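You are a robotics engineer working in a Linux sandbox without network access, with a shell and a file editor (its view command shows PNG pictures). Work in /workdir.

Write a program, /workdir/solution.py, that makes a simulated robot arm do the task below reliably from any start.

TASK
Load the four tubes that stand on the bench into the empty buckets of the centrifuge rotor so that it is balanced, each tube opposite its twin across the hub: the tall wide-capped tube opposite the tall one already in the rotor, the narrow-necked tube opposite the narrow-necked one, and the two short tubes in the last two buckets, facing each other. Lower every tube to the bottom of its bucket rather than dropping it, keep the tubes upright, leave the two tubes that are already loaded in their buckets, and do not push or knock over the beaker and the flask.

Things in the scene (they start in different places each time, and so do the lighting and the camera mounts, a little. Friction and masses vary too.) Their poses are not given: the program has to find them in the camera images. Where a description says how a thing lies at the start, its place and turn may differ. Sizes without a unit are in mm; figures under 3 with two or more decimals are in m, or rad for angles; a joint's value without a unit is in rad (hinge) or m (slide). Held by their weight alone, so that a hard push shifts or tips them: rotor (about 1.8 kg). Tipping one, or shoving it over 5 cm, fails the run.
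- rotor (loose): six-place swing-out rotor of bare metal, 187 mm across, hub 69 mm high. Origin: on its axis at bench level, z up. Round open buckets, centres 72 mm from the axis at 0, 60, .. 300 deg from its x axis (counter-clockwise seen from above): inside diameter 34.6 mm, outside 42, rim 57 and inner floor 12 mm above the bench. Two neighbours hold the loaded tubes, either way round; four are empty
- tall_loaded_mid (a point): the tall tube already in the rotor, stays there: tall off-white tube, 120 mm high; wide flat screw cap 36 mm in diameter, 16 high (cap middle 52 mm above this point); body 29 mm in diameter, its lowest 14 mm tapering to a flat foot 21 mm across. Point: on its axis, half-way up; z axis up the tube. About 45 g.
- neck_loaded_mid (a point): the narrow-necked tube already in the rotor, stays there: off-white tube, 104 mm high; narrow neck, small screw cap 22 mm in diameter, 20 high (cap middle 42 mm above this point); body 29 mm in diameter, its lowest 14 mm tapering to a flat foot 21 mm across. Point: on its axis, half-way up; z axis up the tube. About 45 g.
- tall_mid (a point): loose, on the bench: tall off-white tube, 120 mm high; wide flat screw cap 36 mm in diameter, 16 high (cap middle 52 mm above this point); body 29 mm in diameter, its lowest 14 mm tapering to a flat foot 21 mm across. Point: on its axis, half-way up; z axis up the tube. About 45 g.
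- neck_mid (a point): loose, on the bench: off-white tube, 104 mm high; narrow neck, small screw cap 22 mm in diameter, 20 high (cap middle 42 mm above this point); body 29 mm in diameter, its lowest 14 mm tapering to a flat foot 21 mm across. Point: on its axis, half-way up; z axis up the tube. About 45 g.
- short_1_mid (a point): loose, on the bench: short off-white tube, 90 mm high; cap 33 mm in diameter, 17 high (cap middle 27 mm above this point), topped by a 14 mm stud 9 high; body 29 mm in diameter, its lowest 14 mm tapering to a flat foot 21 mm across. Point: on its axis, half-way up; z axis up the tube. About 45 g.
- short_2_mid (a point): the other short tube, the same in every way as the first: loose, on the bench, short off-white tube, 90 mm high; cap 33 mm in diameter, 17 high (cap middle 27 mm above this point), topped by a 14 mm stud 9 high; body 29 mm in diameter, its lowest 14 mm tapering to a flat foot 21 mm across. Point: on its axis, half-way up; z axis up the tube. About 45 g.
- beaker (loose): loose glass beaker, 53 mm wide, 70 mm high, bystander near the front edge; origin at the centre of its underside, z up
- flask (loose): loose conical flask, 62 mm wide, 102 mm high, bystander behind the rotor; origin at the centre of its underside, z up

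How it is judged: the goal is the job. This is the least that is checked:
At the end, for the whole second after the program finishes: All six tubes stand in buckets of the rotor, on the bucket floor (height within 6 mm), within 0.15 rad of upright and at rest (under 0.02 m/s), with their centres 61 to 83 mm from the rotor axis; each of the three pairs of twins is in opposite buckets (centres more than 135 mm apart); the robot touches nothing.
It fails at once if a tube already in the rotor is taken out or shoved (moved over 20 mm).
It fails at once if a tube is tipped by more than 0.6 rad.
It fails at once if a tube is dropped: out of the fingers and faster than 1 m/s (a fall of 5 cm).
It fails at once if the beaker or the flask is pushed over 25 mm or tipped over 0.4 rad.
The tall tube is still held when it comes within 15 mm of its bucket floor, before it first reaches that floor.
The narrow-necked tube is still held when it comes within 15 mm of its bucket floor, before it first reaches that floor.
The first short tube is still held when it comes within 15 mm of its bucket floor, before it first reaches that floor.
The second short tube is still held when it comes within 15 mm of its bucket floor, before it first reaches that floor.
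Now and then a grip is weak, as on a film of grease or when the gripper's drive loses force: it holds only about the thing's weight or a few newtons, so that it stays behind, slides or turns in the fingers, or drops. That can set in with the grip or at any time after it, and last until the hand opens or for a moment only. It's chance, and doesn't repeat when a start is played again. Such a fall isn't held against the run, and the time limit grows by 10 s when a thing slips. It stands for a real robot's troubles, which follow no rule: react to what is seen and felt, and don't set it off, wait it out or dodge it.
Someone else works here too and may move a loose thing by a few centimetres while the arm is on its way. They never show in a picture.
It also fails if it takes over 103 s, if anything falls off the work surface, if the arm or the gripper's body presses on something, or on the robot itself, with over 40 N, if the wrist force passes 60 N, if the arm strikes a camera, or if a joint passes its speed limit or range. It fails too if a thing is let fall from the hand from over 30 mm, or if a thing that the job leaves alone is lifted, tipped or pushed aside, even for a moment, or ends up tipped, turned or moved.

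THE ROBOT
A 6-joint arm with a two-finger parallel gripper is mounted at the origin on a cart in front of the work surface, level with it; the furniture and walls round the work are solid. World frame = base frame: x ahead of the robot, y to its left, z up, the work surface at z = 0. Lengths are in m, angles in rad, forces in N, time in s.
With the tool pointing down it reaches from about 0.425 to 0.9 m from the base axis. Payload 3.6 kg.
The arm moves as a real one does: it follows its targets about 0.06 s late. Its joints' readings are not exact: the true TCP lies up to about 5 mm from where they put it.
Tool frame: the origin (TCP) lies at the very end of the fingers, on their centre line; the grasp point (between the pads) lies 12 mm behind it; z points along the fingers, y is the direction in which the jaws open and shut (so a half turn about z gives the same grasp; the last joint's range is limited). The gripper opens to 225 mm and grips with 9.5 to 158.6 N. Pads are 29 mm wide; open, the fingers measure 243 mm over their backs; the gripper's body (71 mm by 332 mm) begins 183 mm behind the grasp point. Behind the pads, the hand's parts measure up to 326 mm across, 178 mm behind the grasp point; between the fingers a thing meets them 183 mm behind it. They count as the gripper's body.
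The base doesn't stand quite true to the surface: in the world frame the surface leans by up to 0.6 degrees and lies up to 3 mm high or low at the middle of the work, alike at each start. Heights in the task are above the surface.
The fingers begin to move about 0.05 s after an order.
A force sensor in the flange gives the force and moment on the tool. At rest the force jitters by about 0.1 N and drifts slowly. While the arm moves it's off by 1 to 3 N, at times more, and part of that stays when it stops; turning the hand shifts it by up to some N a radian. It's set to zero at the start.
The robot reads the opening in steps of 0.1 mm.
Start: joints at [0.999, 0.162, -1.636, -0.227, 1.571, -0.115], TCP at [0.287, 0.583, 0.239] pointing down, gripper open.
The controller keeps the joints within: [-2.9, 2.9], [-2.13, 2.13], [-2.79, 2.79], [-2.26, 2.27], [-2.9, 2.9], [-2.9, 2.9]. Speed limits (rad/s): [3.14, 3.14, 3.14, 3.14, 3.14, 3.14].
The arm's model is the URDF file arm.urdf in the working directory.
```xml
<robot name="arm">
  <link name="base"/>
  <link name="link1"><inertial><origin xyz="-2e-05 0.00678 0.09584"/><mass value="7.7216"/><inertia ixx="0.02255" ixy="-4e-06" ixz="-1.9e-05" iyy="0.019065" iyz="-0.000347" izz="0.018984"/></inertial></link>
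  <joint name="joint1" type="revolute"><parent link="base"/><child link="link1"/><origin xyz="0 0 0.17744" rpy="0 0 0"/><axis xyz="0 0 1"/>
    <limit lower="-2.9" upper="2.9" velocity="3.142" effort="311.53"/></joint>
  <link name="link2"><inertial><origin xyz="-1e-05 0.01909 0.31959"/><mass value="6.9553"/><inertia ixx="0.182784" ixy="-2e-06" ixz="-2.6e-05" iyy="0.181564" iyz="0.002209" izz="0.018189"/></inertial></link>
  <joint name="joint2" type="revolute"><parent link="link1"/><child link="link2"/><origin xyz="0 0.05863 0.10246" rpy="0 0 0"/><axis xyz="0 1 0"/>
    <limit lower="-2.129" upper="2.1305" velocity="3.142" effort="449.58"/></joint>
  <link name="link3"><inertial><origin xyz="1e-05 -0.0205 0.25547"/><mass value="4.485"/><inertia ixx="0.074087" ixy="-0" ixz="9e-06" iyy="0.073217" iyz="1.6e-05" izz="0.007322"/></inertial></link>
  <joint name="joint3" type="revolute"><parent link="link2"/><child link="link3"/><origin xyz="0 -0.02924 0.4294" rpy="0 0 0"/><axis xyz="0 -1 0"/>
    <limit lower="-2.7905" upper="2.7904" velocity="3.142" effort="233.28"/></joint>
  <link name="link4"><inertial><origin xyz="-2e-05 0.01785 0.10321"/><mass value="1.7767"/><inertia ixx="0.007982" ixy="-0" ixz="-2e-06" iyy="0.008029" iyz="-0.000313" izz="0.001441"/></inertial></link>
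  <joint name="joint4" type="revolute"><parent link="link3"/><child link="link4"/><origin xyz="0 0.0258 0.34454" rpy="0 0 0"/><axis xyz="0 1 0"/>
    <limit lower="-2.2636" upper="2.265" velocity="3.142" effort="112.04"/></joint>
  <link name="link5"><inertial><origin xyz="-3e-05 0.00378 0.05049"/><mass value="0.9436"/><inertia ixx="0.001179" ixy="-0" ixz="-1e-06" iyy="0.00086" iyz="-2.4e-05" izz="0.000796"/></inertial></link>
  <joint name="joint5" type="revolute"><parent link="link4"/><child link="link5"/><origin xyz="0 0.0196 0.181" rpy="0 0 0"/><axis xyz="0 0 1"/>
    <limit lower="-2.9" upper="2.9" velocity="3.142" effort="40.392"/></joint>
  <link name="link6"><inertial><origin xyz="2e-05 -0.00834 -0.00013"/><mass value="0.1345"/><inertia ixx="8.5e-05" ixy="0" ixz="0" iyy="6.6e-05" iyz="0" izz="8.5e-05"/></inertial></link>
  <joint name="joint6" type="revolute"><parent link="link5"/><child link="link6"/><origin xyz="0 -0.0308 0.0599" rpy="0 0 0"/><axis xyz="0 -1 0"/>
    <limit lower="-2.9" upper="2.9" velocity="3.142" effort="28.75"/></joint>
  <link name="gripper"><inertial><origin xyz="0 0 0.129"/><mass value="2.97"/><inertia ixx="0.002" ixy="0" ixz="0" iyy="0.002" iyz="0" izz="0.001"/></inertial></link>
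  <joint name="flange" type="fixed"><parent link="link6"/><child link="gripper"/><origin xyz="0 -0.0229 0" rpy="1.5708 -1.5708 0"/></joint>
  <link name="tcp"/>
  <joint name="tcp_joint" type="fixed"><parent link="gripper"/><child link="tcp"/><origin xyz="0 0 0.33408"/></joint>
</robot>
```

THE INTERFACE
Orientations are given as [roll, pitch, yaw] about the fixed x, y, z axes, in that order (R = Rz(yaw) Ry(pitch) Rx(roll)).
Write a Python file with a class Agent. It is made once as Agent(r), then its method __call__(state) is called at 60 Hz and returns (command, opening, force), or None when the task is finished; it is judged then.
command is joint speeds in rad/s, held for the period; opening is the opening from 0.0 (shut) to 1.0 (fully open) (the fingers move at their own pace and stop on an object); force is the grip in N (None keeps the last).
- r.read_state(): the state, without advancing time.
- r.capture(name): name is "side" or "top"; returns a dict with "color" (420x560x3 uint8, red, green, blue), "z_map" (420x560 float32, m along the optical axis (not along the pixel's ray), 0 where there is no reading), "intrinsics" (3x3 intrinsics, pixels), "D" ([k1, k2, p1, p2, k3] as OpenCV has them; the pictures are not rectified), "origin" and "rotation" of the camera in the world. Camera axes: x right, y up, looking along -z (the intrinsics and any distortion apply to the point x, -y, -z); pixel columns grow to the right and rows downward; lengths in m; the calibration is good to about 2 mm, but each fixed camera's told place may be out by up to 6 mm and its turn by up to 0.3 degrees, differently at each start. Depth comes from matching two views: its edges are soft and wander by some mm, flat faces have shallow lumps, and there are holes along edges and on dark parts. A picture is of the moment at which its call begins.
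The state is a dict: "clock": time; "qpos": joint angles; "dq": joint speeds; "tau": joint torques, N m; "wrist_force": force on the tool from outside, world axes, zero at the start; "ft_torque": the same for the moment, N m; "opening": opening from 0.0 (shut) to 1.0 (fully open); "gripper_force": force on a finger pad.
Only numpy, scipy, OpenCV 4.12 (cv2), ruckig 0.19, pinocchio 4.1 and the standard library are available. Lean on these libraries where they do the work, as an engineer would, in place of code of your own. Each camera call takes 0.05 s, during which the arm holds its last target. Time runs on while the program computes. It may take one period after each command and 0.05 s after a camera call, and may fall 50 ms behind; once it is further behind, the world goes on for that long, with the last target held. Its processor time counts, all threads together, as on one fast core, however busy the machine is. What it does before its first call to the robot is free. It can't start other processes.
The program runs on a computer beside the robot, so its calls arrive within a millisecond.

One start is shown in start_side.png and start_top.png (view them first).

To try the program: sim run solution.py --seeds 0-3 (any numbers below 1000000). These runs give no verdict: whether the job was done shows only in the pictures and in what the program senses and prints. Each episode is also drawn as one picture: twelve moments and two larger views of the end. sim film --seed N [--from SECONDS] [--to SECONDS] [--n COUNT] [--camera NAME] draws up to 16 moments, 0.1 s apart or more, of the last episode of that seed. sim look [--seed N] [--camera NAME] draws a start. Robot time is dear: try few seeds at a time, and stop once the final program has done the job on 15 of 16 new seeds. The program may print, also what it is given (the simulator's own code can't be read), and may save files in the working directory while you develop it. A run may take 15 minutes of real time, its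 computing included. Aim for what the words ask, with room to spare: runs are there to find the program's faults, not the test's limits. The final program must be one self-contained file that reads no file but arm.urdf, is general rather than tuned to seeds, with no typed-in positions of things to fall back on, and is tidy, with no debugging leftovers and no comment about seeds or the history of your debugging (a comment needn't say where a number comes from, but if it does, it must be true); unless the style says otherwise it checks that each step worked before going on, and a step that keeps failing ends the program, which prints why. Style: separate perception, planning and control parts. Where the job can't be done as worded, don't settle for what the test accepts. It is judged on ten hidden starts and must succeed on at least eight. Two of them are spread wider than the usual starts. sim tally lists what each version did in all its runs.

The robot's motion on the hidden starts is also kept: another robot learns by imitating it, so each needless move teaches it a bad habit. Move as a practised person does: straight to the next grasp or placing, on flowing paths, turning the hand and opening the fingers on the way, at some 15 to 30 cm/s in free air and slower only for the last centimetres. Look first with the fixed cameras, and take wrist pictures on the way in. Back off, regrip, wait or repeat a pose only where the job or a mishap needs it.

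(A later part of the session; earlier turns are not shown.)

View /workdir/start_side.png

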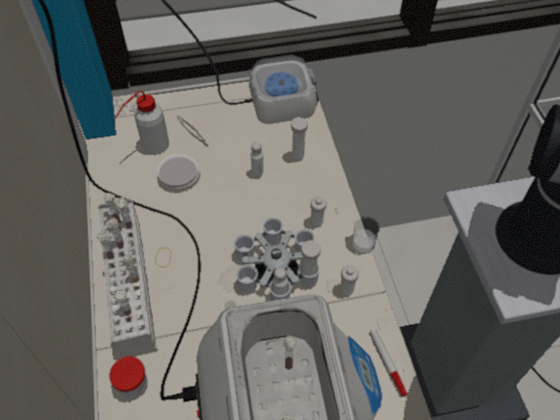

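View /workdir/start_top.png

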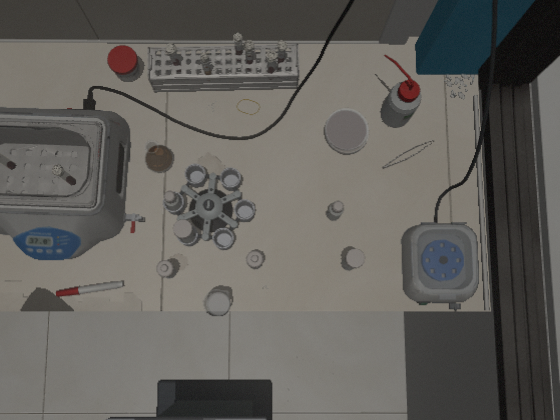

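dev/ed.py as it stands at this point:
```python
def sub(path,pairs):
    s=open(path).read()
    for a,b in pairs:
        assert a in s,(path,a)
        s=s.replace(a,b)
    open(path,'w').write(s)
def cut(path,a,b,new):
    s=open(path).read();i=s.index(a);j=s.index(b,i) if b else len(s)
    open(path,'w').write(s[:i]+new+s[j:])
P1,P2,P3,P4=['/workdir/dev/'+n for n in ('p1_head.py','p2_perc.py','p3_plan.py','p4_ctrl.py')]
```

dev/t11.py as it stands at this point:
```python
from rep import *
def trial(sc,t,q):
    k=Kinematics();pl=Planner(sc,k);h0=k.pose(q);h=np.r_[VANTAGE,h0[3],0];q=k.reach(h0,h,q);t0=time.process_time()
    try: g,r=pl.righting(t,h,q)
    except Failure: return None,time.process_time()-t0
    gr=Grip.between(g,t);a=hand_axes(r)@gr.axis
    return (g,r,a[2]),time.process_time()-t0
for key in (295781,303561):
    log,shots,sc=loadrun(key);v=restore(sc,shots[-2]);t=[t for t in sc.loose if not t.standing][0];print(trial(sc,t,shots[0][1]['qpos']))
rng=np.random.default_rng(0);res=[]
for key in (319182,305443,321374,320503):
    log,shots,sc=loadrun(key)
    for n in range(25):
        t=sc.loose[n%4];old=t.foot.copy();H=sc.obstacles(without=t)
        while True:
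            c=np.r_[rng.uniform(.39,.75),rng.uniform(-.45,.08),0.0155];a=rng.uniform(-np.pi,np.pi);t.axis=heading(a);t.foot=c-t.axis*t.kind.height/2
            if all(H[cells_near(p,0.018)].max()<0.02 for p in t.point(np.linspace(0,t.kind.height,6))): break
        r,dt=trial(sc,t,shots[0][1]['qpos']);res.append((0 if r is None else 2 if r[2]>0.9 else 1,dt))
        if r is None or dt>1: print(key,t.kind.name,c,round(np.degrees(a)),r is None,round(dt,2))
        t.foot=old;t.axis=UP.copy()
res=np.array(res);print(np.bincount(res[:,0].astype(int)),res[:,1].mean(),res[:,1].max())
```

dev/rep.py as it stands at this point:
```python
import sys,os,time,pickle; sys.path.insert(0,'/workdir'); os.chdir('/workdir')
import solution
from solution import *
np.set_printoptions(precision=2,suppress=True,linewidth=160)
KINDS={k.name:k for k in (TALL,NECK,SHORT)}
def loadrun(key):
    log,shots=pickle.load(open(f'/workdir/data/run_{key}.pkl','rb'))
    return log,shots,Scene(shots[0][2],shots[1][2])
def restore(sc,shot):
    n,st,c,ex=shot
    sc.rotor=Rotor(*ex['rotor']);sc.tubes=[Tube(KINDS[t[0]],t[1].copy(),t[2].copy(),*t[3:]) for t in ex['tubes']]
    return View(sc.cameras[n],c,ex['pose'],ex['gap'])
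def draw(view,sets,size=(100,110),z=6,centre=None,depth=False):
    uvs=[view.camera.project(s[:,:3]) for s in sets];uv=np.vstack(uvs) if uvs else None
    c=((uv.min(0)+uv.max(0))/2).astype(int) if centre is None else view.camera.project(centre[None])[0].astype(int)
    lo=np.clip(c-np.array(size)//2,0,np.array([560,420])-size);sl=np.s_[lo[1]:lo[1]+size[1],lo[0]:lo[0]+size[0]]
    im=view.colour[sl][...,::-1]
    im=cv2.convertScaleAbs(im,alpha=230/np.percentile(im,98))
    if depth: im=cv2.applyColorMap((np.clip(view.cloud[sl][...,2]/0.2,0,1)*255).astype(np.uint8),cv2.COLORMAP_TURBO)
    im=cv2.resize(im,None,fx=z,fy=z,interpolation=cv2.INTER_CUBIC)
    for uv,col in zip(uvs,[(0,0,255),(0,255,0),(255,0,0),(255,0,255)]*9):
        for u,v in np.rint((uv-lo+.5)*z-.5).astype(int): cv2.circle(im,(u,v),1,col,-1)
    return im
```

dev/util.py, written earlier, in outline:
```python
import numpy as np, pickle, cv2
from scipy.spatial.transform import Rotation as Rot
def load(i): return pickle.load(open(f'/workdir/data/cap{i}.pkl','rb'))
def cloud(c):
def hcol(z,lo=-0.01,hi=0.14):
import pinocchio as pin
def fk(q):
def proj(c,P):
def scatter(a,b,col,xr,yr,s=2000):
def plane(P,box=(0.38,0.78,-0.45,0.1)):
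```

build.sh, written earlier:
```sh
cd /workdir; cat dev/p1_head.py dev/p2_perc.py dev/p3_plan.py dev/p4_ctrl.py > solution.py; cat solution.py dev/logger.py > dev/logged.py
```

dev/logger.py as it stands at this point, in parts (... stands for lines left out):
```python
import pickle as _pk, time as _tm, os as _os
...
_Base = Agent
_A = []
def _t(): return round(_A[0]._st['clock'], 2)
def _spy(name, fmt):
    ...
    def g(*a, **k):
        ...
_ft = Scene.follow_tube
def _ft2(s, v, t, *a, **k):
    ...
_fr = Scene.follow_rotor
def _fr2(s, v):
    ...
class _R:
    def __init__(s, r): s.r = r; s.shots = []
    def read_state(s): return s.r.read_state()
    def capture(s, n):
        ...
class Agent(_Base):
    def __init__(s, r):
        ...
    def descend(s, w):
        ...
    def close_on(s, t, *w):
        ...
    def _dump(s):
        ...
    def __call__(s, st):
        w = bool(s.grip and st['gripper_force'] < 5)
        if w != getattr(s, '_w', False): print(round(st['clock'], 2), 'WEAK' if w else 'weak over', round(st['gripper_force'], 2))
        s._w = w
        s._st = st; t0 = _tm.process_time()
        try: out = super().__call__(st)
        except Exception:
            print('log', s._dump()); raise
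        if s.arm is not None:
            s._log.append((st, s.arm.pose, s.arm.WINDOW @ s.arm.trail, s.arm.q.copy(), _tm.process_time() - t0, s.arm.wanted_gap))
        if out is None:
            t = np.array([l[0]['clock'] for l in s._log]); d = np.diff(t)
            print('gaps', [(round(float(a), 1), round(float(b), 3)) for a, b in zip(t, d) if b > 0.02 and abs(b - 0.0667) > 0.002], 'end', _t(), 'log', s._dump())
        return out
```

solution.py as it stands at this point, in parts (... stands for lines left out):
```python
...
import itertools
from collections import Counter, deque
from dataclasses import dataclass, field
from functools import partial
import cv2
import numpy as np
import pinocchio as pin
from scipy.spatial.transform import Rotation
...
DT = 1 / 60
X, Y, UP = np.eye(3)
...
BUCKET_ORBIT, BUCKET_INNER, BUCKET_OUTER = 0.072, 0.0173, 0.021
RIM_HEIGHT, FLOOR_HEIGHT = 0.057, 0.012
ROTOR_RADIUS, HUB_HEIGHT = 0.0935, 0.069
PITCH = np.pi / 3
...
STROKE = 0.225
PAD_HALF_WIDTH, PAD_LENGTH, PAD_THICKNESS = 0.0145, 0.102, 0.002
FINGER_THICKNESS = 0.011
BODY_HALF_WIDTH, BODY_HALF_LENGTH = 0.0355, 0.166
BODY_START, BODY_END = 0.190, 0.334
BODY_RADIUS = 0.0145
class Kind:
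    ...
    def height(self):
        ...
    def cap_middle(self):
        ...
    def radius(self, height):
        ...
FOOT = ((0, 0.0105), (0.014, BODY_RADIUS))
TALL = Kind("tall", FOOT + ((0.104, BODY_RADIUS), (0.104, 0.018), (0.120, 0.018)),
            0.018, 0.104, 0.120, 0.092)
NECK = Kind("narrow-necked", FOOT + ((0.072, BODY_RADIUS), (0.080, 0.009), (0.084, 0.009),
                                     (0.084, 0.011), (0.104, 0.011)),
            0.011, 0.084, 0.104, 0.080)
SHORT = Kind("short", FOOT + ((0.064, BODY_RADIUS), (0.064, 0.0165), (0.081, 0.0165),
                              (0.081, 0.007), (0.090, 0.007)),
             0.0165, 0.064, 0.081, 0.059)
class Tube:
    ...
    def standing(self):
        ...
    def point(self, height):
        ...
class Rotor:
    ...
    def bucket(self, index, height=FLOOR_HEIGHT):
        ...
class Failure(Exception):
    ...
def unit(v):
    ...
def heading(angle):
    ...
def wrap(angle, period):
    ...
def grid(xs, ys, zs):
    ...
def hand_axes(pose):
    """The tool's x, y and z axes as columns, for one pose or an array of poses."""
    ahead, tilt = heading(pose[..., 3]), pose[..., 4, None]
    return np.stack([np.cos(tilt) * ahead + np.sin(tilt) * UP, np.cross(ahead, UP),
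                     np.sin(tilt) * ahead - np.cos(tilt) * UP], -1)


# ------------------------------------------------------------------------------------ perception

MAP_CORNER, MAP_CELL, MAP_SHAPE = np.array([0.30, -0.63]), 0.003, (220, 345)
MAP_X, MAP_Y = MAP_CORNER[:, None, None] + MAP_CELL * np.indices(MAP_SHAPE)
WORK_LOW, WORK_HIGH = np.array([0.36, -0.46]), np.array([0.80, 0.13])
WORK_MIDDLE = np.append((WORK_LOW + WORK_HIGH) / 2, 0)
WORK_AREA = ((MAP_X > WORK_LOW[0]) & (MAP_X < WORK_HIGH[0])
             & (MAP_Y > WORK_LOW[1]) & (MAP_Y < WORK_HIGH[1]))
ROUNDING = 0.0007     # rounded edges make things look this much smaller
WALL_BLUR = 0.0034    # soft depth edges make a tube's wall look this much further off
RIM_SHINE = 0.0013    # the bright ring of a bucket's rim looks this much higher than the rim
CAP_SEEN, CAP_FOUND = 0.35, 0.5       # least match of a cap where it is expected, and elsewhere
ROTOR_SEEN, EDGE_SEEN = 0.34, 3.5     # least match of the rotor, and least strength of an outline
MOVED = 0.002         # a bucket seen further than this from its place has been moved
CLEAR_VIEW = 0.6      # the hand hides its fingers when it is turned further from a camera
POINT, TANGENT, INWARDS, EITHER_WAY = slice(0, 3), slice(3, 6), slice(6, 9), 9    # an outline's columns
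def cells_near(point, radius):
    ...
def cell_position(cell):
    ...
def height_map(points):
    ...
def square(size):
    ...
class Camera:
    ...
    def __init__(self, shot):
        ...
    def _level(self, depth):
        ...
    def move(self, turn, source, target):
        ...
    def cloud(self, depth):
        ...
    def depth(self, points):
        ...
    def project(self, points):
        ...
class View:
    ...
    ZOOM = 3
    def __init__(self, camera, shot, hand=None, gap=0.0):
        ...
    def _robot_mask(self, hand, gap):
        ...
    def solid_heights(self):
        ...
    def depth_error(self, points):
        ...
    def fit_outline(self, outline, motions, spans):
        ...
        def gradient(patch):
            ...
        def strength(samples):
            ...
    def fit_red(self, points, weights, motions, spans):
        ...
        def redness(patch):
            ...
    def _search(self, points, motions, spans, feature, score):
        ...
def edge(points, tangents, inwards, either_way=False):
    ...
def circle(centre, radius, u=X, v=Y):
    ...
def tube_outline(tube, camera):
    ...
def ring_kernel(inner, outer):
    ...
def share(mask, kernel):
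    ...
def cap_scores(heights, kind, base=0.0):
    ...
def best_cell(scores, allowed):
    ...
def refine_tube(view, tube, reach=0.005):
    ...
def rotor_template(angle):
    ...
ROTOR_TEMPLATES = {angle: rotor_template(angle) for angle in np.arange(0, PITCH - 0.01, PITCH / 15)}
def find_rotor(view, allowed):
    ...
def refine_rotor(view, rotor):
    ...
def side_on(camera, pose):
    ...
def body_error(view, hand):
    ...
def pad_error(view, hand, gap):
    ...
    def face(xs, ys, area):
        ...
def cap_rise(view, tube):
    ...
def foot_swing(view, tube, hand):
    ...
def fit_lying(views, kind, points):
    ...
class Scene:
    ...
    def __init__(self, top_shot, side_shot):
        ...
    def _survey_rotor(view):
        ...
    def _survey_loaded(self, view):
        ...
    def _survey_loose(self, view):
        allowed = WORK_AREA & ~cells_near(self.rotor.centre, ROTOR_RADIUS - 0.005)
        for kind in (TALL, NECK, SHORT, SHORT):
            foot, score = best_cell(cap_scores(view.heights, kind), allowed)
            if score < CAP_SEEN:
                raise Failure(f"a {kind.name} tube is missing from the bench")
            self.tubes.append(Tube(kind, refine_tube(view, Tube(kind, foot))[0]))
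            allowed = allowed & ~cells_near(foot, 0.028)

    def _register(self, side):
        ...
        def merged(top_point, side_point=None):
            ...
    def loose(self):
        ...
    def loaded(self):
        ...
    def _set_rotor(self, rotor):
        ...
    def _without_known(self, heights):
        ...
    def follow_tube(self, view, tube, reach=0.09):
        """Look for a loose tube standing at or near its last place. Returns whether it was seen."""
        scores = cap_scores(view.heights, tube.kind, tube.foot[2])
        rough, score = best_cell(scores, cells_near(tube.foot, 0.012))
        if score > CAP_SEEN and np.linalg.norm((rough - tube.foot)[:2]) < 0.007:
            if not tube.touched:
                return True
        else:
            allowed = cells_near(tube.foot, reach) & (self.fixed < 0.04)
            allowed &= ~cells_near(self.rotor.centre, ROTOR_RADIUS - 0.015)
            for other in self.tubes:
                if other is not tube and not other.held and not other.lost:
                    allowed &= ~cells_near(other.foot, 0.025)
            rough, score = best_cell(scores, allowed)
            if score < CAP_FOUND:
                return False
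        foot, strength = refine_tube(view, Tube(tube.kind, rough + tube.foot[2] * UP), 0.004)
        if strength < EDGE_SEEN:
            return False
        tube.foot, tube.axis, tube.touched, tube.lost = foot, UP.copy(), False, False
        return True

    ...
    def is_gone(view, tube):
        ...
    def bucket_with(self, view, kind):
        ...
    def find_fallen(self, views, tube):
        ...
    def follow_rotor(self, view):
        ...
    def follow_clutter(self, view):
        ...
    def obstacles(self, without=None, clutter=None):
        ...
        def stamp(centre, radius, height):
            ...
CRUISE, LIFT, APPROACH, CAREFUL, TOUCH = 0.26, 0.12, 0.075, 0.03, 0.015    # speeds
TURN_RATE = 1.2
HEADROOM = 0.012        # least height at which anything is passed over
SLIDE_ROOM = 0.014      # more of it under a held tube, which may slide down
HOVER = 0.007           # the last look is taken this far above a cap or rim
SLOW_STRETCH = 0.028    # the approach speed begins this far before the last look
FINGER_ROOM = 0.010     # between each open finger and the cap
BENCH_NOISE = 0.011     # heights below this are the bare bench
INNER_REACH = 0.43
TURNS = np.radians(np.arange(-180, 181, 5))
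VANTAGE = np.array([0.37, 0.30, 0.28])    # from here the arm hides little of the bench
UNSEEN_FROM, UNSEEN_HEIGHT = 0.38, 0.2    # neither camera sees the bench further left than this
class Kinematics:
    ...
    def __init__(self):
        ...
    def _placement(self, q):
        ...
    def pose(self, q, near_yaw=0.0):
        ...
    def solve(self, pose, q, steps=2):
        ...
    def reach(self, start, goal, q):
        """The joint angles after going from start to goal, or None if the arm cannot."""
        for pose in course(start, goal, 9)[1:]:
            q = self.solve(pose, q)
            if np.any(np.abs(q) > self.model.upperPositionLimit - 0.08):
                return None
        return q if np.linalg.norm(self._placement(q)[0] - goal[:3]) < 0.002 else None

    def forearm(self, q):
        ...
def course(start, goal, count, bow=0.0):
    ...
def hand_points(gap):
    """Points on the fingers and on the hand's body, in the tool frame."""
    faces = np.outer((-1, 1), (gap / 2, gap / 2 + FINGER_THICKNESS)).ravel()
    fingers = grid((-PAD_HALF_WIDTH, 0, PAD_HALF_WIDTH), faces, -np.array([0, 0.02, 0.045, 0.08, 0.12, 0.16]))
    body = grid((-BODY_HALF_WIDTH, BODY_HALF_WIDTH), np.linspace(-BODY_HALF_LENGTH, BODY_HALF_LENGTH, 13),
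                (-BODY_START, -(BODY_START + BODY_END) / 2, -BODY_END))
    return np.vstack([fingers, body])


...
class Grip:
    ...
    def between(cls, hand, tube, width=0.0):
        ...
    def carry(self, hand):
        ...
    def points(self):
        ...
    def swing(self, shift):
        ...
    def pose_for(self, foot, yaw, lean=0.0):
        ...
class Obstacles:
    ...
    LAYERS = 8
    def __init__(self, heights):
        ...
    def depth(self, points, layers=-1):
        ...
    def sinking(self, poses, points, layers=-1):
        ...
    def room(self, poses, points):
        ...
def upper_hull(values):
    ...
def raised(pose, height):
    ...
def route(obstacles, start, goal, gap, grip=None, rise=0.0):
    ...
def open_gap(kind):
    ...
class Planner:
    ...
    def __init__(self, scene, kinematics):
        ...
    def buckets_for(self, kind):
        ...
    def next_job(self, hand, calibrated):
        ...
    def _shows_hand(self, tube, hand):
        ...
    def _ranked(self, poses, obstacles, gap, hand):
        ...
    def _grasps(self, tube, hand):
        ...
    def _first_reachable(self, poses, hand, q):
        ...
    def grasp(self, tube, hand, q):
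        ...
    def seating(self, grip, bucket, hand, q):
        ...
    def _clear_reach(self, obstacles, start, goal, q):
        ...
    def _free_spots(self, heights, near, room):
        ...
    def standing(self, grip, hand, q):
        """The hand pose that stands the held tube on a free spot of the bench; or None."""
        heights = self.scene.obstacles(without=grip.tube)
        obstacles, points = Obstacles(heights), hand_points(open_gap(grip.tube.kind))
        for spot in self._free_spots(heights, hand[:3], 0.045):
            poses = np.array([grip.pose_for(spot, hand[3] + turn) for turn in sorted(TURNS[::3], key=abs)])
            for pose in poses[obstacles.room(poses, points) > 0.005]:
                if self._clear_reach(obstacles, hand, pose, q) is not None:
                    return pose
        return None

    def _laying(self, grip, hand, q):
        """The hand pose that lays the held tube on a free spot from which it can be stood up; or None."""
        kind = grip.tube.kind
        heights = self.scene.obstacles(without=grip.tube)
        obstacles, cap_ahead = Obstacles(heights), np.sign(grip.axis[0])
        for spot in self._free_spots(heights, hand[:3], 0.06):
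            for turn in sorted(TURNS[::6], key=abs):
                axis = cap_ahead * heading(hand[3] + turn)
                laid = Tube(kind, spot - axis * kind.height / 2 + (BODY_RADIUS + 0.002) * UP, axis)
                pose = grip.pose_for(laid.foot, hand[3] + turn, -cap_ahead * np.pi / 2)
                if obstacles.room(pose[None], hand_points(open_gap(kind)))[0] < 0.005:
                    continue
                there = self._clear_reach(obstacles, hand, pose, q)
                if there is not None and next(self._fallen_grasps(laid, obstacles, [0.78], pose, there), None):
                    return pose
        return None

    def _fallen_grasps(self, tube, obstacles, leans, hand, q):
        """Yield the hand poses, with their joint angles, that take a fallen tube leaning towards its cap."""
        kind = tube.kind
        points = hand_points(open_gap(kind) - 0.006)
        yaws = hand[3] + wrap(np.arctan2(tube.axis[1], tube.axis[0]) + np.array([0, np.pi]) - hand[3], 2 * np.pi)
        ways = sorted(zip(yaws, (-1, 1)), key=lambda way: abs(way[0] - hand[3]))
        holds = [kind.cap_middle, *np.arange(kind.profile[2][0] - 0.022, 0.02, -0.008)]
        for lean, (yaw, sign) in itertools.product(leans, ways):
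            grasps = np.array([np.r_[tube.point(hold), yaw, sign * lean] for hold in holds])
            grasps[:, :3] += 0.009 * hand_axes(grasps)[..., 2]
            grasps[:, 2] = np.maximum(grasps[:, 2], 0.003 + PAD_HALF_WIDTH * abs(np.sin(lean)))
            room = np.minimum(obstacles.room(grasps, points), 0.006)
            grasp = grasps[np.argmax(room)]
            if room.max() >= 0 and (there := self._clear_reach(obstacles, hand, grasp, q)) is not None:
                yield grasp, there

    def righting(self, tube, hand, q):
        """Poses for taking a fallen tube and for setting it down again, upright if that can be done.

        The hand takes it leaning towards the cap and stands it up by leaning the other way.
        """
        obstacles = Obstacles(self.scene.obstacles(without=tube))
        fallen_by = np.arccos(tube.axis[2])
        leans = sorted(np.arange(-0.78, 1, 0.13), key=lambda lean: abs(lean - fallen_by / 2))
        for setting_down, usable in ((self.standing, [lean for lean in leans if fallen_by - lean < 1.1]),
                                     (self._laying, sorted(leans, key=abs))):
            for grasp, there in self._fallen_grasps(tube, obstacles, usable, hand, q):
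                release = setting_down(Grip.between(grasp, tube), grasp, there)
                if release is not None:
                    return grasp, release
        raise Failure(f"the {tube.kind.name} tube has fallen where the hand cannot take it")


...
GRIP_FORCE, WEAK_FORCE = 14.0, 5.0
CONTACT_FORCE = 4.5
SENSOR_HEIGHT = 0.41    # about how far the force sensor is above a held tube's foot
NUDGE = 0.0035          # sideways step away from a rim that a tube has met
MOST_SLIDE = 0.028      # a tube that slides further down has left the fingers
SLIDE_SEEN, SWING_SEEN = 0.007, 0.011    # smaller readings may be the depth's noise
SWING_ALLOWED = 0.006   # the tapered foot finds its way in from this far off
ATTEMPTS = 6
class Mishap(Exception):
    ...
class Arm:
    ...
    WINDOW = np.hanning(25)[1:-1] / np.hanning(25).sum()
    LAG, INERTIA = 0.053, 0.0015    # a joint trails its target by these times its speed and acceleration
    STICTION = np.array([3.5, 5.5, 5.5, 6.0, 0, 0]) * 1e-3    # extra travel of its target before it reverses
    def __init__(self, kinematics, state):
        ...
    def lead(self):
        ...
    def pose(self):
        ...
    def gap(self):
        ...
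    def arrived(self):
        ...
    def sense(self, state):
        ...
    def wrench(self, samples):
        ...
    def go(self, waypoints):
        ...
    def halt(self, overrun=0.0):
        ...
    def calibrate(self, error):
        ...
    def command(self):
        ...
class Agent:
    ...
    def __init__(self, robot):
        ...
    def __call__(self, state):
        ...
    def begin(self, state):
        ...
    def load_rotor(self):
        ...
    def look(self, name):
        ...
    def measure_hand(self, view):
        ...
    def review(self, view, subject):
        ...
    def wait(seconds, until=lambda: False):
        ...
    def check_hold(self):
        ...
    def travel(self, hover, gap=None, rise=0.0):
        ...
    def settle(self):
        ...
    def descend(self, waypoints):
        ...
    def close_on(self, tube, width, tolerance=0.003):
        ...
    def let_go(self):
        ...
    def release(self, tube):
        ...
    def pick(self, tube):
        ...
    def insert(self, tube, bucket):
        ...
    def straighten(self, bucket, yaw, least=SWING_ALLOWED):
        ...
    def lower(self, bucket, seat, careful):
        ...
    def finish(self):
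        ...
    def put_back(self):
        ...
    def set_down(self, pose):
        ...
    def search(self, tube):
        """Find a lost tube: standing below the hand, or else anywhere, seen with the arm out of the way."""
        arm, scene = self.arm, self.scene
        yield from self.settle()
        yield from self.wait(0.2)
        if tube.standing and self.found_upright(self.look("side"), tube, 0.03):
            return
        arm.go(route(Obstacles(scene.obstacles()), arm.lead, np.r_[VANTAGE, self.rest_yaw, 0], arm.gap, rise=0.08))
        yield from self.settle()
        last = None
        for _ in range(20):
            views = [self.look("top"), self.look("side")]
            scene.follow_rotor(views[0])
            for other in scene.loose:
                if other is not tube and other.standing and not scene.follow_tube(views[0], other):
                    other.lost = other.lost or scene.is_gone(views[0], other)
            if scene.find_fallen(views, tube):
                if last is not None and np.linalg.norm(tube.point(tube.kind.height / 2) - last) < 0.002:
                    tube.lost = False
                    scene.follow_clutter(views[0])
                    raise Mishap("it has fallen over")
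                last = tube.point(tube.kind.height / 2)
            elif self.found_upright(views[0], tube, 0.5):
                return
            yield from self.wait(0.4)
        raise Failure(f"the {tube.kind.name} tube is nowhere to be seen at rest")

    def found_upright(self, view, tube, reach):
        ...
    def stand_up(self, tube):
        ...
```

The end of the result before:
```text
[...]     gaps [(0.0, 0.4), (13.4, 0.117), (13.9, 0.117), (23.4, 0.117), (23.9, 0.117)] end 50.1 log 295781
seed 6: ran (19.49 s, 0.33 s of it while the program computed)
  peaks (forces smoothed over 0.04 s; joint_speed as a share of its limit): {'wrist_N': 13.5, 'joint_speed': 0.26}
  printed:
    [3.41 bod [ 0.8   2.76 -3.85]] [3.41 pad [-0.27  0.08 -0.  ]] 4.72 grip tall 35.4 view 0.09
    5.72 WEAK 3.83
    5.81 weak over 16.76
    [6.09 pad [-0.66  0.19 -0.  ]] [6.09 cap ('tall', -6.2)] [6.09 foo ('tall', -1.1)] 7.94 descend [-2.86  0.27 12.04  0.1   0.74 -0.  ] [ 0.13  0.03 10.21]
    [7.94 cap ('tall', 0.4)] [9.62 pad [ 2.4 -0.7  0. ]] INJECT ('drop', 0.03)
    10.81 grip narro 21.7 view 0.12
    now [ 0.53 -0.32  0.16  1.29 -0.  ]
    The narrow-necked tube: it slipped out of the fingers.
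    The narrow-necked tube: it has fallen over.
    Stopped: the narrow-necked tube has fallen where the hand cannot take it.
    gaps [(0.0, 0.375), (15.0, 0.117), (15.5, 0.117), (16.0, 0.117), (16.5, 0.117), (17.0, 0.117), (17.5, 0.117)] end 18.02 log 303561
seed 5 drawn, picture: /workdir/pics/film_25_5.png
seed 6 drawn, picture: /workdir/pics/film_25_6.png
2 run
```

```bash
cd /workdir && sim film --seed 5 --from 16.5 --to 33 --n 16 --camera side
```

```text
picture: /workdir/pics/part_0_5.png
```

View /workdir/pics/part_0_5.png

View /workdir/pics/film_25_6.png

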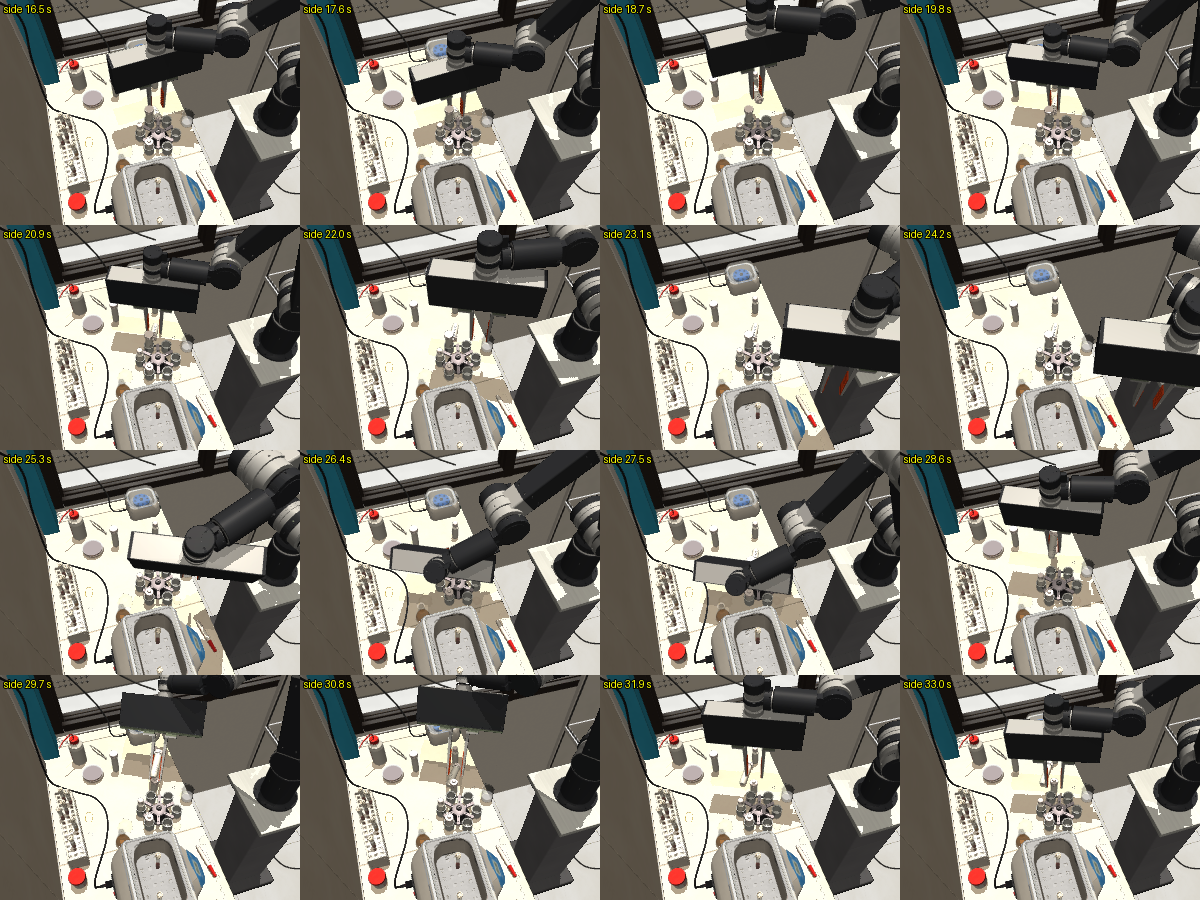

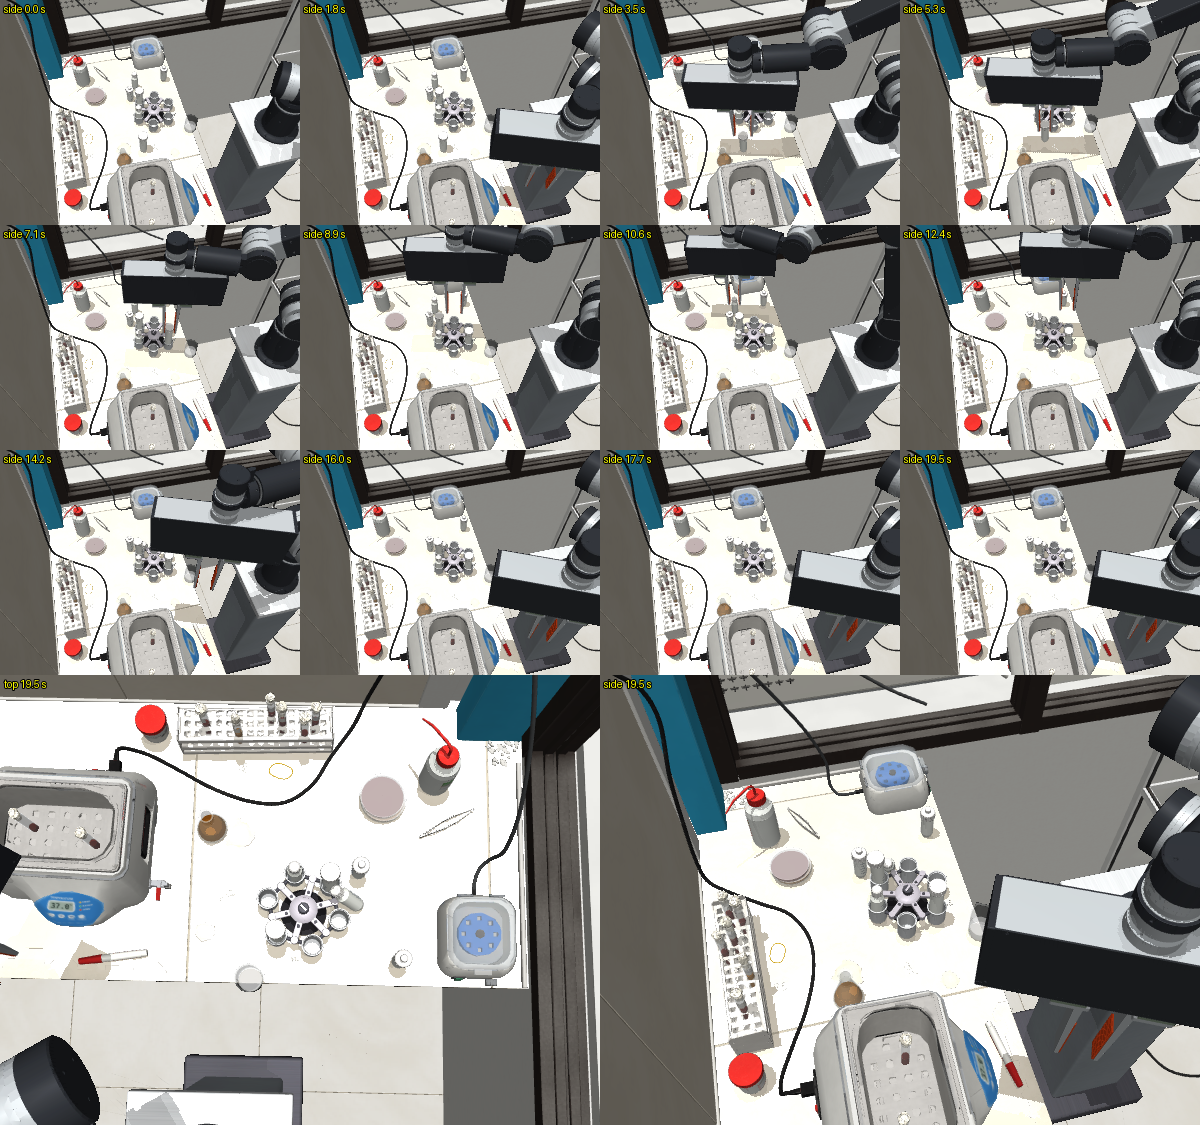

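```bash
cd /workdir/dev && python3 - <<'E'
from ed import *
sub(P3,[("-np.array([0, 0.02, 0.045, 0.08, 0.12, 0.16]))","-np.arange(0, BODY_START, 0.009))"),
("fingers = grid((-PAD_HALF_WIDTH, 0, PAD_HALF_WIDTH), faces,","fingers = grid((-PAD_HALF_WIDTH, PAD_HALF_WIDTH), faces,"),
("    return np.vstack([fingers, body])","    return np.vstack([fingers, grid([0], faces, [0]), body])"),
("next(self._fallen_grasps(laid, obstacles, [0.78], pose, there), None)","next(self._fallen_grasps(laid, obstacles, [0.78], 0.017, pose, there), None)"),
("def _fallen_grasps(self, tube, obstacles, leans, hand, q)","def _fallen_grasps(self, tube, obstacles, leans, least_room, hand, q)"),
("            room = np.minimum(obstacles.room(grasps, points), 0.006)\n            grasp = grasps[np.argmax(room)]\n            if room.max() >= 0 and (there := self._clear_reach(obstacles, hand, grasp, q)) is not None:\n                yield grasp, there\n",
 "            for grasp in grasps[obstacles.room(grasps, points) >= least_room][:1]:\n                if (there := self._clear_reach(obstacles, hand, grasp, q)) is not None:\n                    yield grasp, there\n"),
('''        for setting_down, usable in ((self.standing, [lean for lean in leans if fallen_by - lean < 1.1]),
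                                     (self._laying, sorted(leans, key=abs))):
            for grasp, there in self._fallen_grasps(tube, obstacles, usable, hand, q):
''','''        ways = ((self.standing, [lean for lean in leans if fallen_by - lean < 1.1]),
                (self._laying, sorted(leans, key=abs)))
        for least_room, (setting_down, usable) in itertools.product((0.008, 0.002, 0), ways):
            for grasp, there in self._fallen_grasps(tube, obstacles, usable, least_room, hand, q):
'''),("upperPositionLimit - 0.08","upperPositionLimit - 0.05"),
("poses[obstacles.room(poses, points) > 0.005]","poses[obstacles.room(poses, points) > 0.011]")])
sub(P4,[("- last) < 0.002","- last) < 0.003")])
sub(P2,[("\nROUNDING =","\nSEARCH_AREA = MAP_X < WORK_HIGH[0]    # the bench in front of the rack at its back\nROUNDING ="),
("allowed = WORK_AREA & ~cells_near(self.rotor.centre","allowed = SEARCH_AREA & ~cells_near(self.rotor.centre"),
("allowed = cells_near(tube.foot, reach) & (self.fixed","allowed = SEARCH_AREA & cells_near(tube.foot, reach) & (self.fixed")])
E
sh build.sh; OMP_NUM_THREADS=1 python3 t11.py | tail -1; cat > t13.py <<'E'
from rep import *
from util import load
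for i in range(8):
    d=load(i);sc=Scene(d['top'][0],d['side'][0]);v=View(sc.cameras['top'],d['top'][0]);ok=SEARCH_AREA&~cells_near(sc.rotor.centre,0.088)
    for t in sc.loose: ok=ok&~cells_near(t.foot,0.028)
    print([(k.name[:5],round(s,2),p[:2].round(2).tolist()) for k in KINDS.values() for p,s in [best_cell(cap_scores(v.heights,k),ok)]],[round(best_cell(cap_scores(v.heights,t.kind,FLOOR_HEIGHT),cells_near(t.foot,0.009))[1],2) for t in sc.loaded])
E
python3 t13.py; cd ..; sim run dev/logged.py --seeds 10-15
```

```text
[('tall', 0.0, [0.43, -0.16]), ('narro', 0.06, [0.52, -0.53]), ('short', 0.55, [0.32, -0.62])] [0.97, 0.92]
[('tall', 0.0, [0.46, -0.12]), ('narro', 0.17, [0.41, -0.45]), ('short', 0.52, [0.78, 0.21])] [0.92, 0.92]
[('tall', 0.04, [0.61, -0.54]), ('narro', 0.19, [0.64, 0.37]), ('short', 0.47, [0.31, -0.62])] [0.93, 0.96]
[('tall', 0.01, [0.77, 0.34]), ('narro', 0.18, [0.52, -0.46]), ('short', 0.46, [0.32, -0.62])] [1.0, 0.88]
[('tall', 0.01, [0.77, 0.36]), ('narro', 0.22, [0.64, 0.37]), ('short', 0.63, [0.77, 0.2])] [0.91, 0.96]
[('tall', 0.0, [0.44, -0.1]), ('narro', 0.12, [0.51, -0.46]), ('short', 0.63, [0.77, 0.2])] [0.97, 1.0]
[('tall', 0.07, [0.77, 0.36]), ('narro', 0.14, [0.52, -0.54]), ('short', 0.43, [0.34, -0.62])] [0.98, 0.96]
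[('tall', 0.05, [0.44, -0.55]), ('narro', 0.13, [0.51, -0.45]), ('short', 0.46, [0.77, 0.21])] [0.89, 0.96]
seed 10: ran (26.41 s, 0.28 s of it while the program computed)
  peaks (forces smoothed over 0.04 s; joint_speed as a share of its limit): {'wrist_N': 7.46, 'joint_speed': 0.27}
  printed:
    [3.16 bod [ 1.35  2.76 -2.54]] [3.16 pad [-3.31  1.62 -0.  ]] 4.51 grip tall 35.4 view 0.16
    [5.86 pad [ 1.91 -0.55  0.  ]] [5.86 cap ('tall', 1.4)] [5.86 foo ('tall', 6.0)] 7.08 descend [-1.12 -0.04  7.52  0.17  0.54 -0.01] [ 0.26 -0.15  4.05]
    [8.53 pad [-0.6   0.17 -0.  ]] 9.74 grip short 32.6 view 0.03
    [10.91 pad [ 0.7 -0.2  0. ]] [10.91 cap ('short', 1.4)] [10.91 foo ('short', 0.3)] 12.12 descend [-2.16  0.78 11.38  0.21  1.17  0.01] [ 0.04 -0.49  3.96]
    [13.54 pad [ 0.93 -0.27  0.  ]] 14.78 grip short 32.6 view 0.17
    [16.56 pad [-0.09  0.02 -0.  ]] [16.56 cap ('short', 1.2)] [16.56 foo ('short', -3.8)] 17.81 descend [-1.26 -0.17  7.62  0.16  0.83 -0.01] [ 0.33 -0.31  3.75]
    [19.51 pad [ 0.92 -0.18  0.  ]] 20.69 grip narro 21.8 view 0.06
    [22.73 pad [-1.61  0.32 -0.  ]] [22.73 cap ('narro', 3.5)] [22.73 foo ('narro', -0.0)] 24.27 descend [ 0.31 -0.18  4.78 -0.    0.27  0.01] [0.12 0.03 0.19]
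    [25.06 cap ('tall', 1.2)] [25.06 cap ('narro', -5.5)] [25.06 cap ('tall', -0.0)] [25.06 cap ('narro', -1.4)] [25.06 cap None] [25.06 cap ('short', 1.9)] The rotor is loaded and balanced.
    gaps [(0.0, 0.392)] end 25.06 log 308392
seed 11: ran (29.23 s, 0.28 s of it while the program computed)
  peaks (forces smoothed over 0.04 s; joint_speed as a share of its limit): {'wrist_N': 7.92, 'joint_speed': 0.3}
  printed:
    [3.12 bod [-0.42 -0.85 -3.86]] [3.12 pad [-0.51  0.25 -0.  ]] 4.4 grip narro 21.6 view 0.04
    [5.7 pad [ 0.02 -0.    0.  ]] [5.7 cap ('narro', -0.1)] [5.7 foo ('narro', 1.1)] 6.92 descend [-1.56  2.3   9.79  0.31  0.84 -0.01] [ 0.42 -0.15  4.08]
    [8.77 pad [ 2.41 -0.7   0.  ]] 9.97 grip tall 35.4 view 0.08
    [11.65 pad [-1.79  0.35 -0.  ]] [11.65 cap ('tall', 1.4)] [11.65 foo ('tall', -2.0)] 12.88 descend [-0.79  1.21  7.13  0.09  0.49 -0.01] [ 0.32 -0.09  3.95]
    [14.85 pad [ 2.67 -0.53  0.  ]] 16.08 grip short 32.6 view 0.07
    16.25 WEAK 4.96
    16.67 descend None [-0.36  0.42 -0.69]
    16.68 weak over 3.86
    The short tube: the grip gave as it was lifted.
    [16.82 pad [-0.24  0.05 -0.  ]] 16.82 follow short True [ 575.61 -387.23    0.  ] [-0.32  1.06  0.  ]
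    17.55 grip short 32.6 view 0.07
    [19.22 pad [-2.06  0.41 -0.  ]] [19.22 cap ('short', 0.2)] [19.22 foo ('short', -1.6)] 20.38 descend [-2.7  -0.03 10.01  0.09  1.05 -0.03] [ 0.13 -0.48  4.81]
    [22.35 pad [ 1.54 -0.3   0.  ]] 23.57 grip short 32.6 view 0.11
    [25.92 pad [-2.81  0.55 -0.  ]] [25.92 cap ('short', 4.5)] [25.92 foo ('short', -0.9)] 27.15 descend [-2.16 -0.41 11.2   0.08  1.03 -0.02] [ 0.29 -0.44  4.08]
    [27.88 cap ('tall', 1.2)] [27.88 cap ('narro', -25.0)] [27.88 cap ('tall', 1.6)] [27.88 cap ('narro', -1.0)] [27.88 cap ('short', 2.6)] [27.88 cap ('short', 2.6)] The rotor is loaded and balanced.
    gaps [(0.0, 0.4)] end 27.88 log 296710
seed 12: ran (27.56 s, 0.31 s of it while the program computed)
  peaks (forces smoothed over 0.04 s; joint_speed as a share of its limit): {'wrist_N': 8.13, 'joint_speed': 0.31}
  printed:
    [2.84 bod [ 0.9   1.83 -4.27]] [2.84 pad [-3.51  1.72 -0.  ]] 4.14 grip tall 35.4 view 0.04
    [5.22 pad [ 1.86 -0.91  0.  ]] [5.22 cap ('tall', 2.1)] [5.22 foo ('tall', 5.6)] 6.46 descend [-0.41 -0.04  9.14  0.26  0.79 -0.01] [ 0.52 -0.16  4.03]
    [7.91 pad [ 0.94 -0.46  0.  ]] 9.12 grip short 32.6 view 0.05
    [10.28 pad [-0.61  0.3  -0.  ]] [10.28 cap ('short', 4.4)] [10.28 foo ('short', 0.4)] 11.54 descend [-1.69  0.83 11.17  0.38  1.01 -0.01] [ 0.29 -0.43  3.31]
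    [13.69 pad [ 2.59 -0.75  0.  ]] 14.93 grip short 32.7 view 0.16
    [17.16 pad [-2.91  0.84 -0.  ]] [17.16 cap ('short', 4.7)] [17.16 foo ('short', 0.4)] 18.43 descend [-1.3  -0.51  7.73  0.06  0.4   0.  ] [ 0.1  -0.31  3.37]
    [20.49 pad [ 2.78 -0.8   0.  ]] 21.68 grip narro 21.7 view 0.08
    [24.04 pad [-3.37  0.98 -0.  ]] [24.04 cap ('narro', 2.4)] [24.04 foo ('narro', -3.2)] 25.38 descend [-0.14  0.18  6.79  0.08  0.16  0.01] [ 0.25 -0.27  2.52]
    [26.21 cap None] [26.21 cap None] [26.21 cap ('tall', 0.6)] [26.21 cap ('narro', -0.2)] [26.21 cap ('short', 3.5)] [26.21 cap ('short', 2.8)] The rotor is loaded and balanced.
    gaps [(0.0, 0.425)] end 26.21 log 300370
seed 13: stopped at 9.72 s: the force at the wrist passed 60 N (9.72 s, 0.28 s of it while the program computed)
  peaks (forces smoothed over 0.04 s; joint_speed as a share of its limit): {'wrist_N': 61.62, 'joint_speed': 0.31}; upsets: ['tall was moved 32 mm at 5.7 s']
  printed:
    [3.07 bod [ 0.11  0.22 -3.83]] [3.07 pad [-1.93  0.95 -0.  ]] 4.42 grip short 32.6 view 0.04
    [6.12 pad [ 0.78 -0.15  0.  ]] [6.12 cap ('short', 2.2)] [6.12 foo ('short', 6.2)] 7.68 descend None [ 0.01  0.19 -0.02]
    [7.68 cap ('short', 2.5)] 
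seed 14: ran (25.42 s, 0.28 s of it while the program computed)
  peaks (forces smoothed over 0.04 s; joint_speed as a share of its limit): {'wrist_N': 6.94, 'joint_speed': 0.28}
  printed:
    [3.19 bod [ 1.09  2.21 -4.38]] [3.19 pad [-0.91  0.45 -0.  ]] 4.53 grip short 32.7 view 0.06
    [5.78 pad [ 0.53 -0.2   0.  ]] [5.78 cap ('short', 3.5)] [5.78 foo ('short', 5.8)] 7.01 descend [-1.93  0.57  8.38  0.26  0.68 -0.01] [0.28 0.07 3.86]
    [8.94 pad [ 1.26 -0.49  0.  ]] 10.12 grip tall 35.4 view 0.01
    [11.78 pad [ 0.29 -0.08  0.  ]] [11.78 cap ('tall', -0.3)] [11.78 foo ('tall', 0.8)] 12.97 descend [-1.49  0.78  8.72  0.07  0.55 -0.02] [ 0.13 -0.54  4.3 ]
    [14.11 pad [ 0.07 -0.02  0.  ]] 15.32 grip short 32.7 view 0.08
    [16.32 pad [-0.26  0.07 -0.  ]] [16.32 cap ('short', 4.2)] [16.32 foo ('short', -4.4)] 17.56 descend [-1.23  0.77  9.66  0.24  0.82 -0.02] [ 0.21 -0.54  3.84]
    [18.89 pad [ 0.93 -0.27  0.  ]] 20.07 grip narro 21.7 view 0.05
    [22.06 pad [-1.43  0.42 -0.  ]] [22.06 cap ('narro', 0.1)] [22.06 foo ('narro', -0.1)] 23.31 descend [-0.5  -0.62  7.71  0.05  0.47 -0.  ] [ 0.22 -0.54  3.69]
    [24.07 cap ('tall', 1.3)] [24.07 cap ('narro', -2.3)] [24.07 cap ('tall', 3.5)] [24.07 cap ('narro', -3.6)] [24.07 cap ('short', 2.4)] [24.07 cap ('short', -1.6)] The rotor is loaded and balanced.
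    gaps [(0.0, 0.392)] end 24.07 log 295538
seed 15: ran (26.27 s, 0.3 s of it while the program computed)
  peaks (forces smoothed over 0.04 s; joint_speed as a share of its limit): {'wrist_N': 7.6, 'joint_speed': 0.31}
  printed:
    [3.07 bod [ 1.46  2.98 -3.53]] [3.07 pad [-4.37  2.15 -0.  ]] 4.42 grip narro 21.7 view 0.04
    [5.43 pad [ 0.65 -0.32  0.  ]] [5.43 cap ('narro', 2.3)] [5.43 foo ('narro', 5.4)] 6.67 descend [-1.11 -0.13  9.34  0.12  0.33  0.01] [ 0.27 -0.09  3.67]
    [8.58 pad [ 1.35 -0.66  0.  ]] 9.77 grip tall 35.4 view 0.11
    [11.8 pad [-0.66  0.26 -0.  ]] [11.8 cap ('tall', 1.0)] [11.8 foo ('tall', 2.0)] 13.02 descend [-0.08  0.51  7.63  0.17  0.58 -0.02] [ 0.3  -0.24  4.16]
    [14.52 pad [ 1.89 -0.55  0.  ]] 15.73 grip short 32.7 view 0.14
    [16.95 pad [-1.94  0.57 -0.  ]] [16.95 cap ('short', 1.3)] [16.95 foo ('short', 1.0)] 18.2 descend [-2.04  0.12  8.47  0.19  0.72 -0.  ] [ 0.26 -0.11  3.56]
    [19.62 pad [ 1.42 -0.41  0.  ]] 20.85 grip short 32.6 view 0.05
    [22.85 pad [-2.95  0.86 -0.  ]] [22.85 cap ('short', 3.7)] [22.85 foo ('short', 0.4)] 24.13 descend [-1.78 -0.84  9.8   0.13  0.81 -0.02] [ 0.18 -0.31  3.29]
    [24.92 cap ('tall', 2.1)] [24.92 cap ('narro', -2.0)] [24.92 cap ('tall', 1.1)] [24.92 cap ('narro', -0.8)] [24.92 cap ('short', 0.4)] [24.92 cap ('short', 1.1)] The rotor is loaded and balanced.
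    gaps [(0.0, 0.417)] end 24.92 log 299301
seed 10 drawn, picture: /workdir/pics/film_31_10.png
seed 11 drawn, picture: /workdir/pics/film_31_11.png
seed 12 drawn, picture: /workdir/pics/film_31_12.png
seed 13 drawn, picture: /workdir/pics/film_31_13.png
seed 14 drawn, picture: /workdir/pics/film_31_14.png
seed 15 drawn, picture: /workdir/pics/film_31_15.png
6 run
Traceback (most recent call last):
  File "/workdir/dev/t11.py", line 9, in <module>
    log,shots,sc=loadrun(key);v=restore(sc,shots[-2]);t=[t for t in sc.loose if not t.standing][0];print(trial(sc,t,shots[0][1]['qpos']))
                                                        ~~~~~~~~~~~~~~~~~~~~~~~~~~~~~~~~~~~~~~~^^^
IndexError: list index out of range
```

```bash
cd /workdir && sim film --seed 13 --from 7.5 --to 9.72 --n 12 --camera side; ls -t data | head -3
```

View /workdir/pics/film_31_13.png

```text
picture: /workdir/pics/part_1_13.png
run_299301.pkl
run_295538.pkl
run_296710.pkl
```

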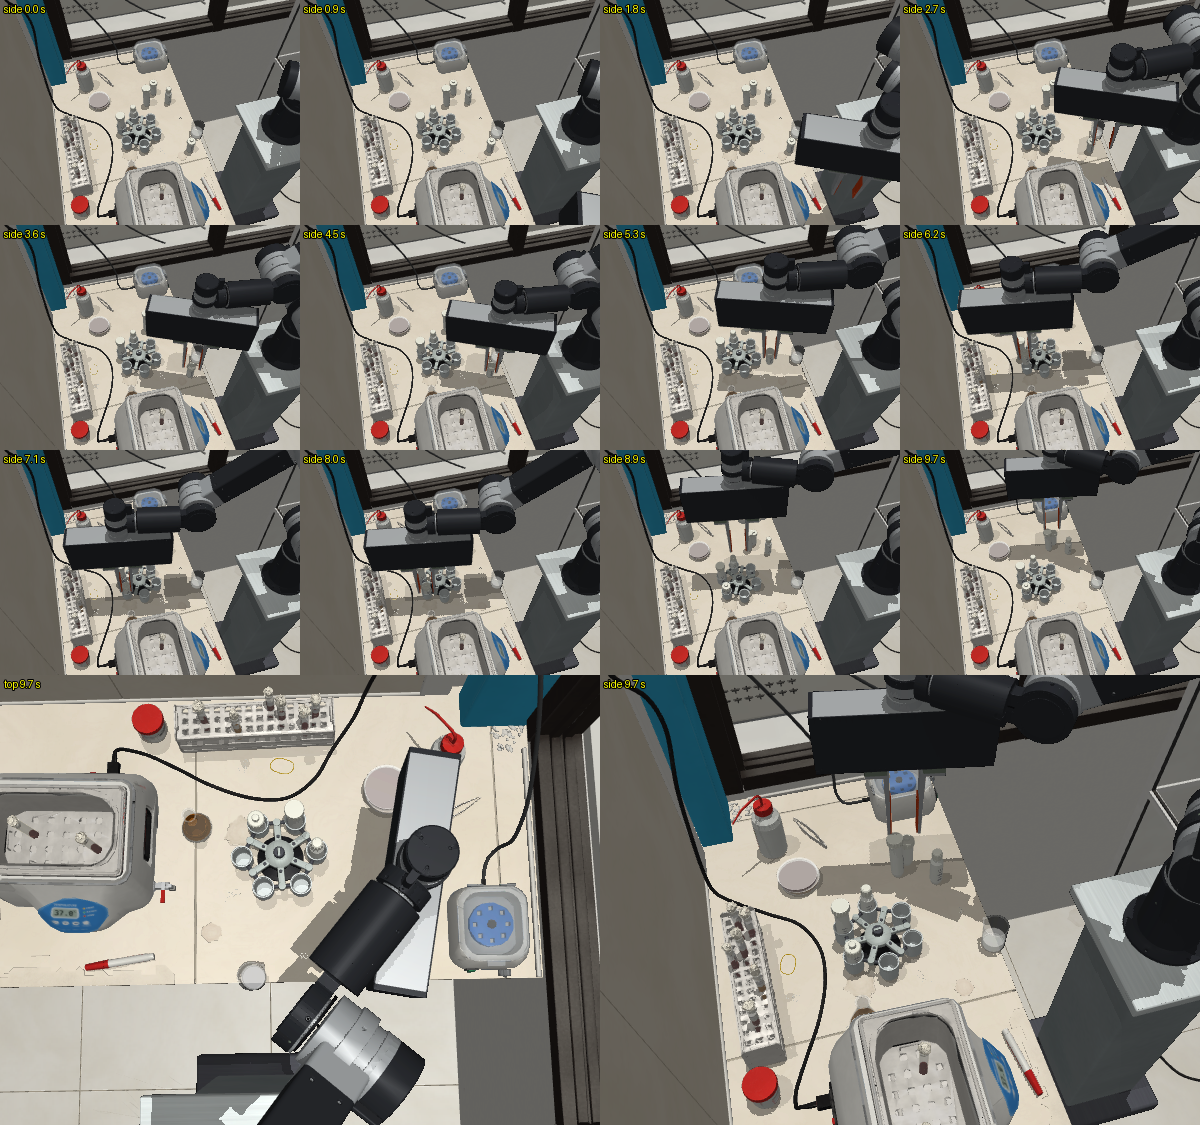

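```bash
cd /workdir && python3 - <<'E'
import sys; sys.path.insert(0,'dev')
from ed import *
sub('dev/logger.py',[("        if out is None:\n","        if np.linalg.norm(st['wrist_force']) > 22: print(_t(), 'HIGH', st['wrist_force'], s.arm.pose, s._dump())\n        if out is None:\n")])
E
sh dev/build.sh; sim run dev/logged.py --seeds 13
```

```text
seed 13: stopped at 9.71 s: the force at the wrist passed 60 N (9.71 s, 0.25 s of it while the program computed)
  peaks (forces smoothed over 0.04 s; joint_speed as a share of its limit): {'wrist_N': 60.63, 'joint_speed': 0.31}; upsets: ['tall was moved 32 mm at 5.7 s']
  printed:
    [3.03 bod [ 0.26  0.53 -3.83]] [3.03 pad [-1.93  0.95 -0.  ]] 4.38 grip short 32.6 view 0.04
    [6.08 pad [ 0.78 -0.15  0.  ]] [6.08 cap ('short', 3.5)] [6.08 foo ('short', 5.3)] 7.65 descend None [ 0.01  0.19 -0.02]
    [7.65 cap ('short', 2.0)] 9.62 HIGH [-1.85 -1.98 25.79] [ 0.49 -0.31  0.12  1.38 -0.  ] 319548
    9.63 HIGH [ 0.8  -3.4  28.44] [ 0.49 -0.32  0.12  1.38 -0.  ] 319548
    9.65 HIGH [ 2.44 -4.82 39.19] [ 0.49 -0.32  0.12  1.38 -0.  ] 319548
    9.67 HIGH [ 3.06 -5.94 54.23] [ 0.49 -0.32  0.12  1.38 -0.  ] 319548
seed 13 drawn, picture: /workdir/pics/film_32_13.png
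1 run
```

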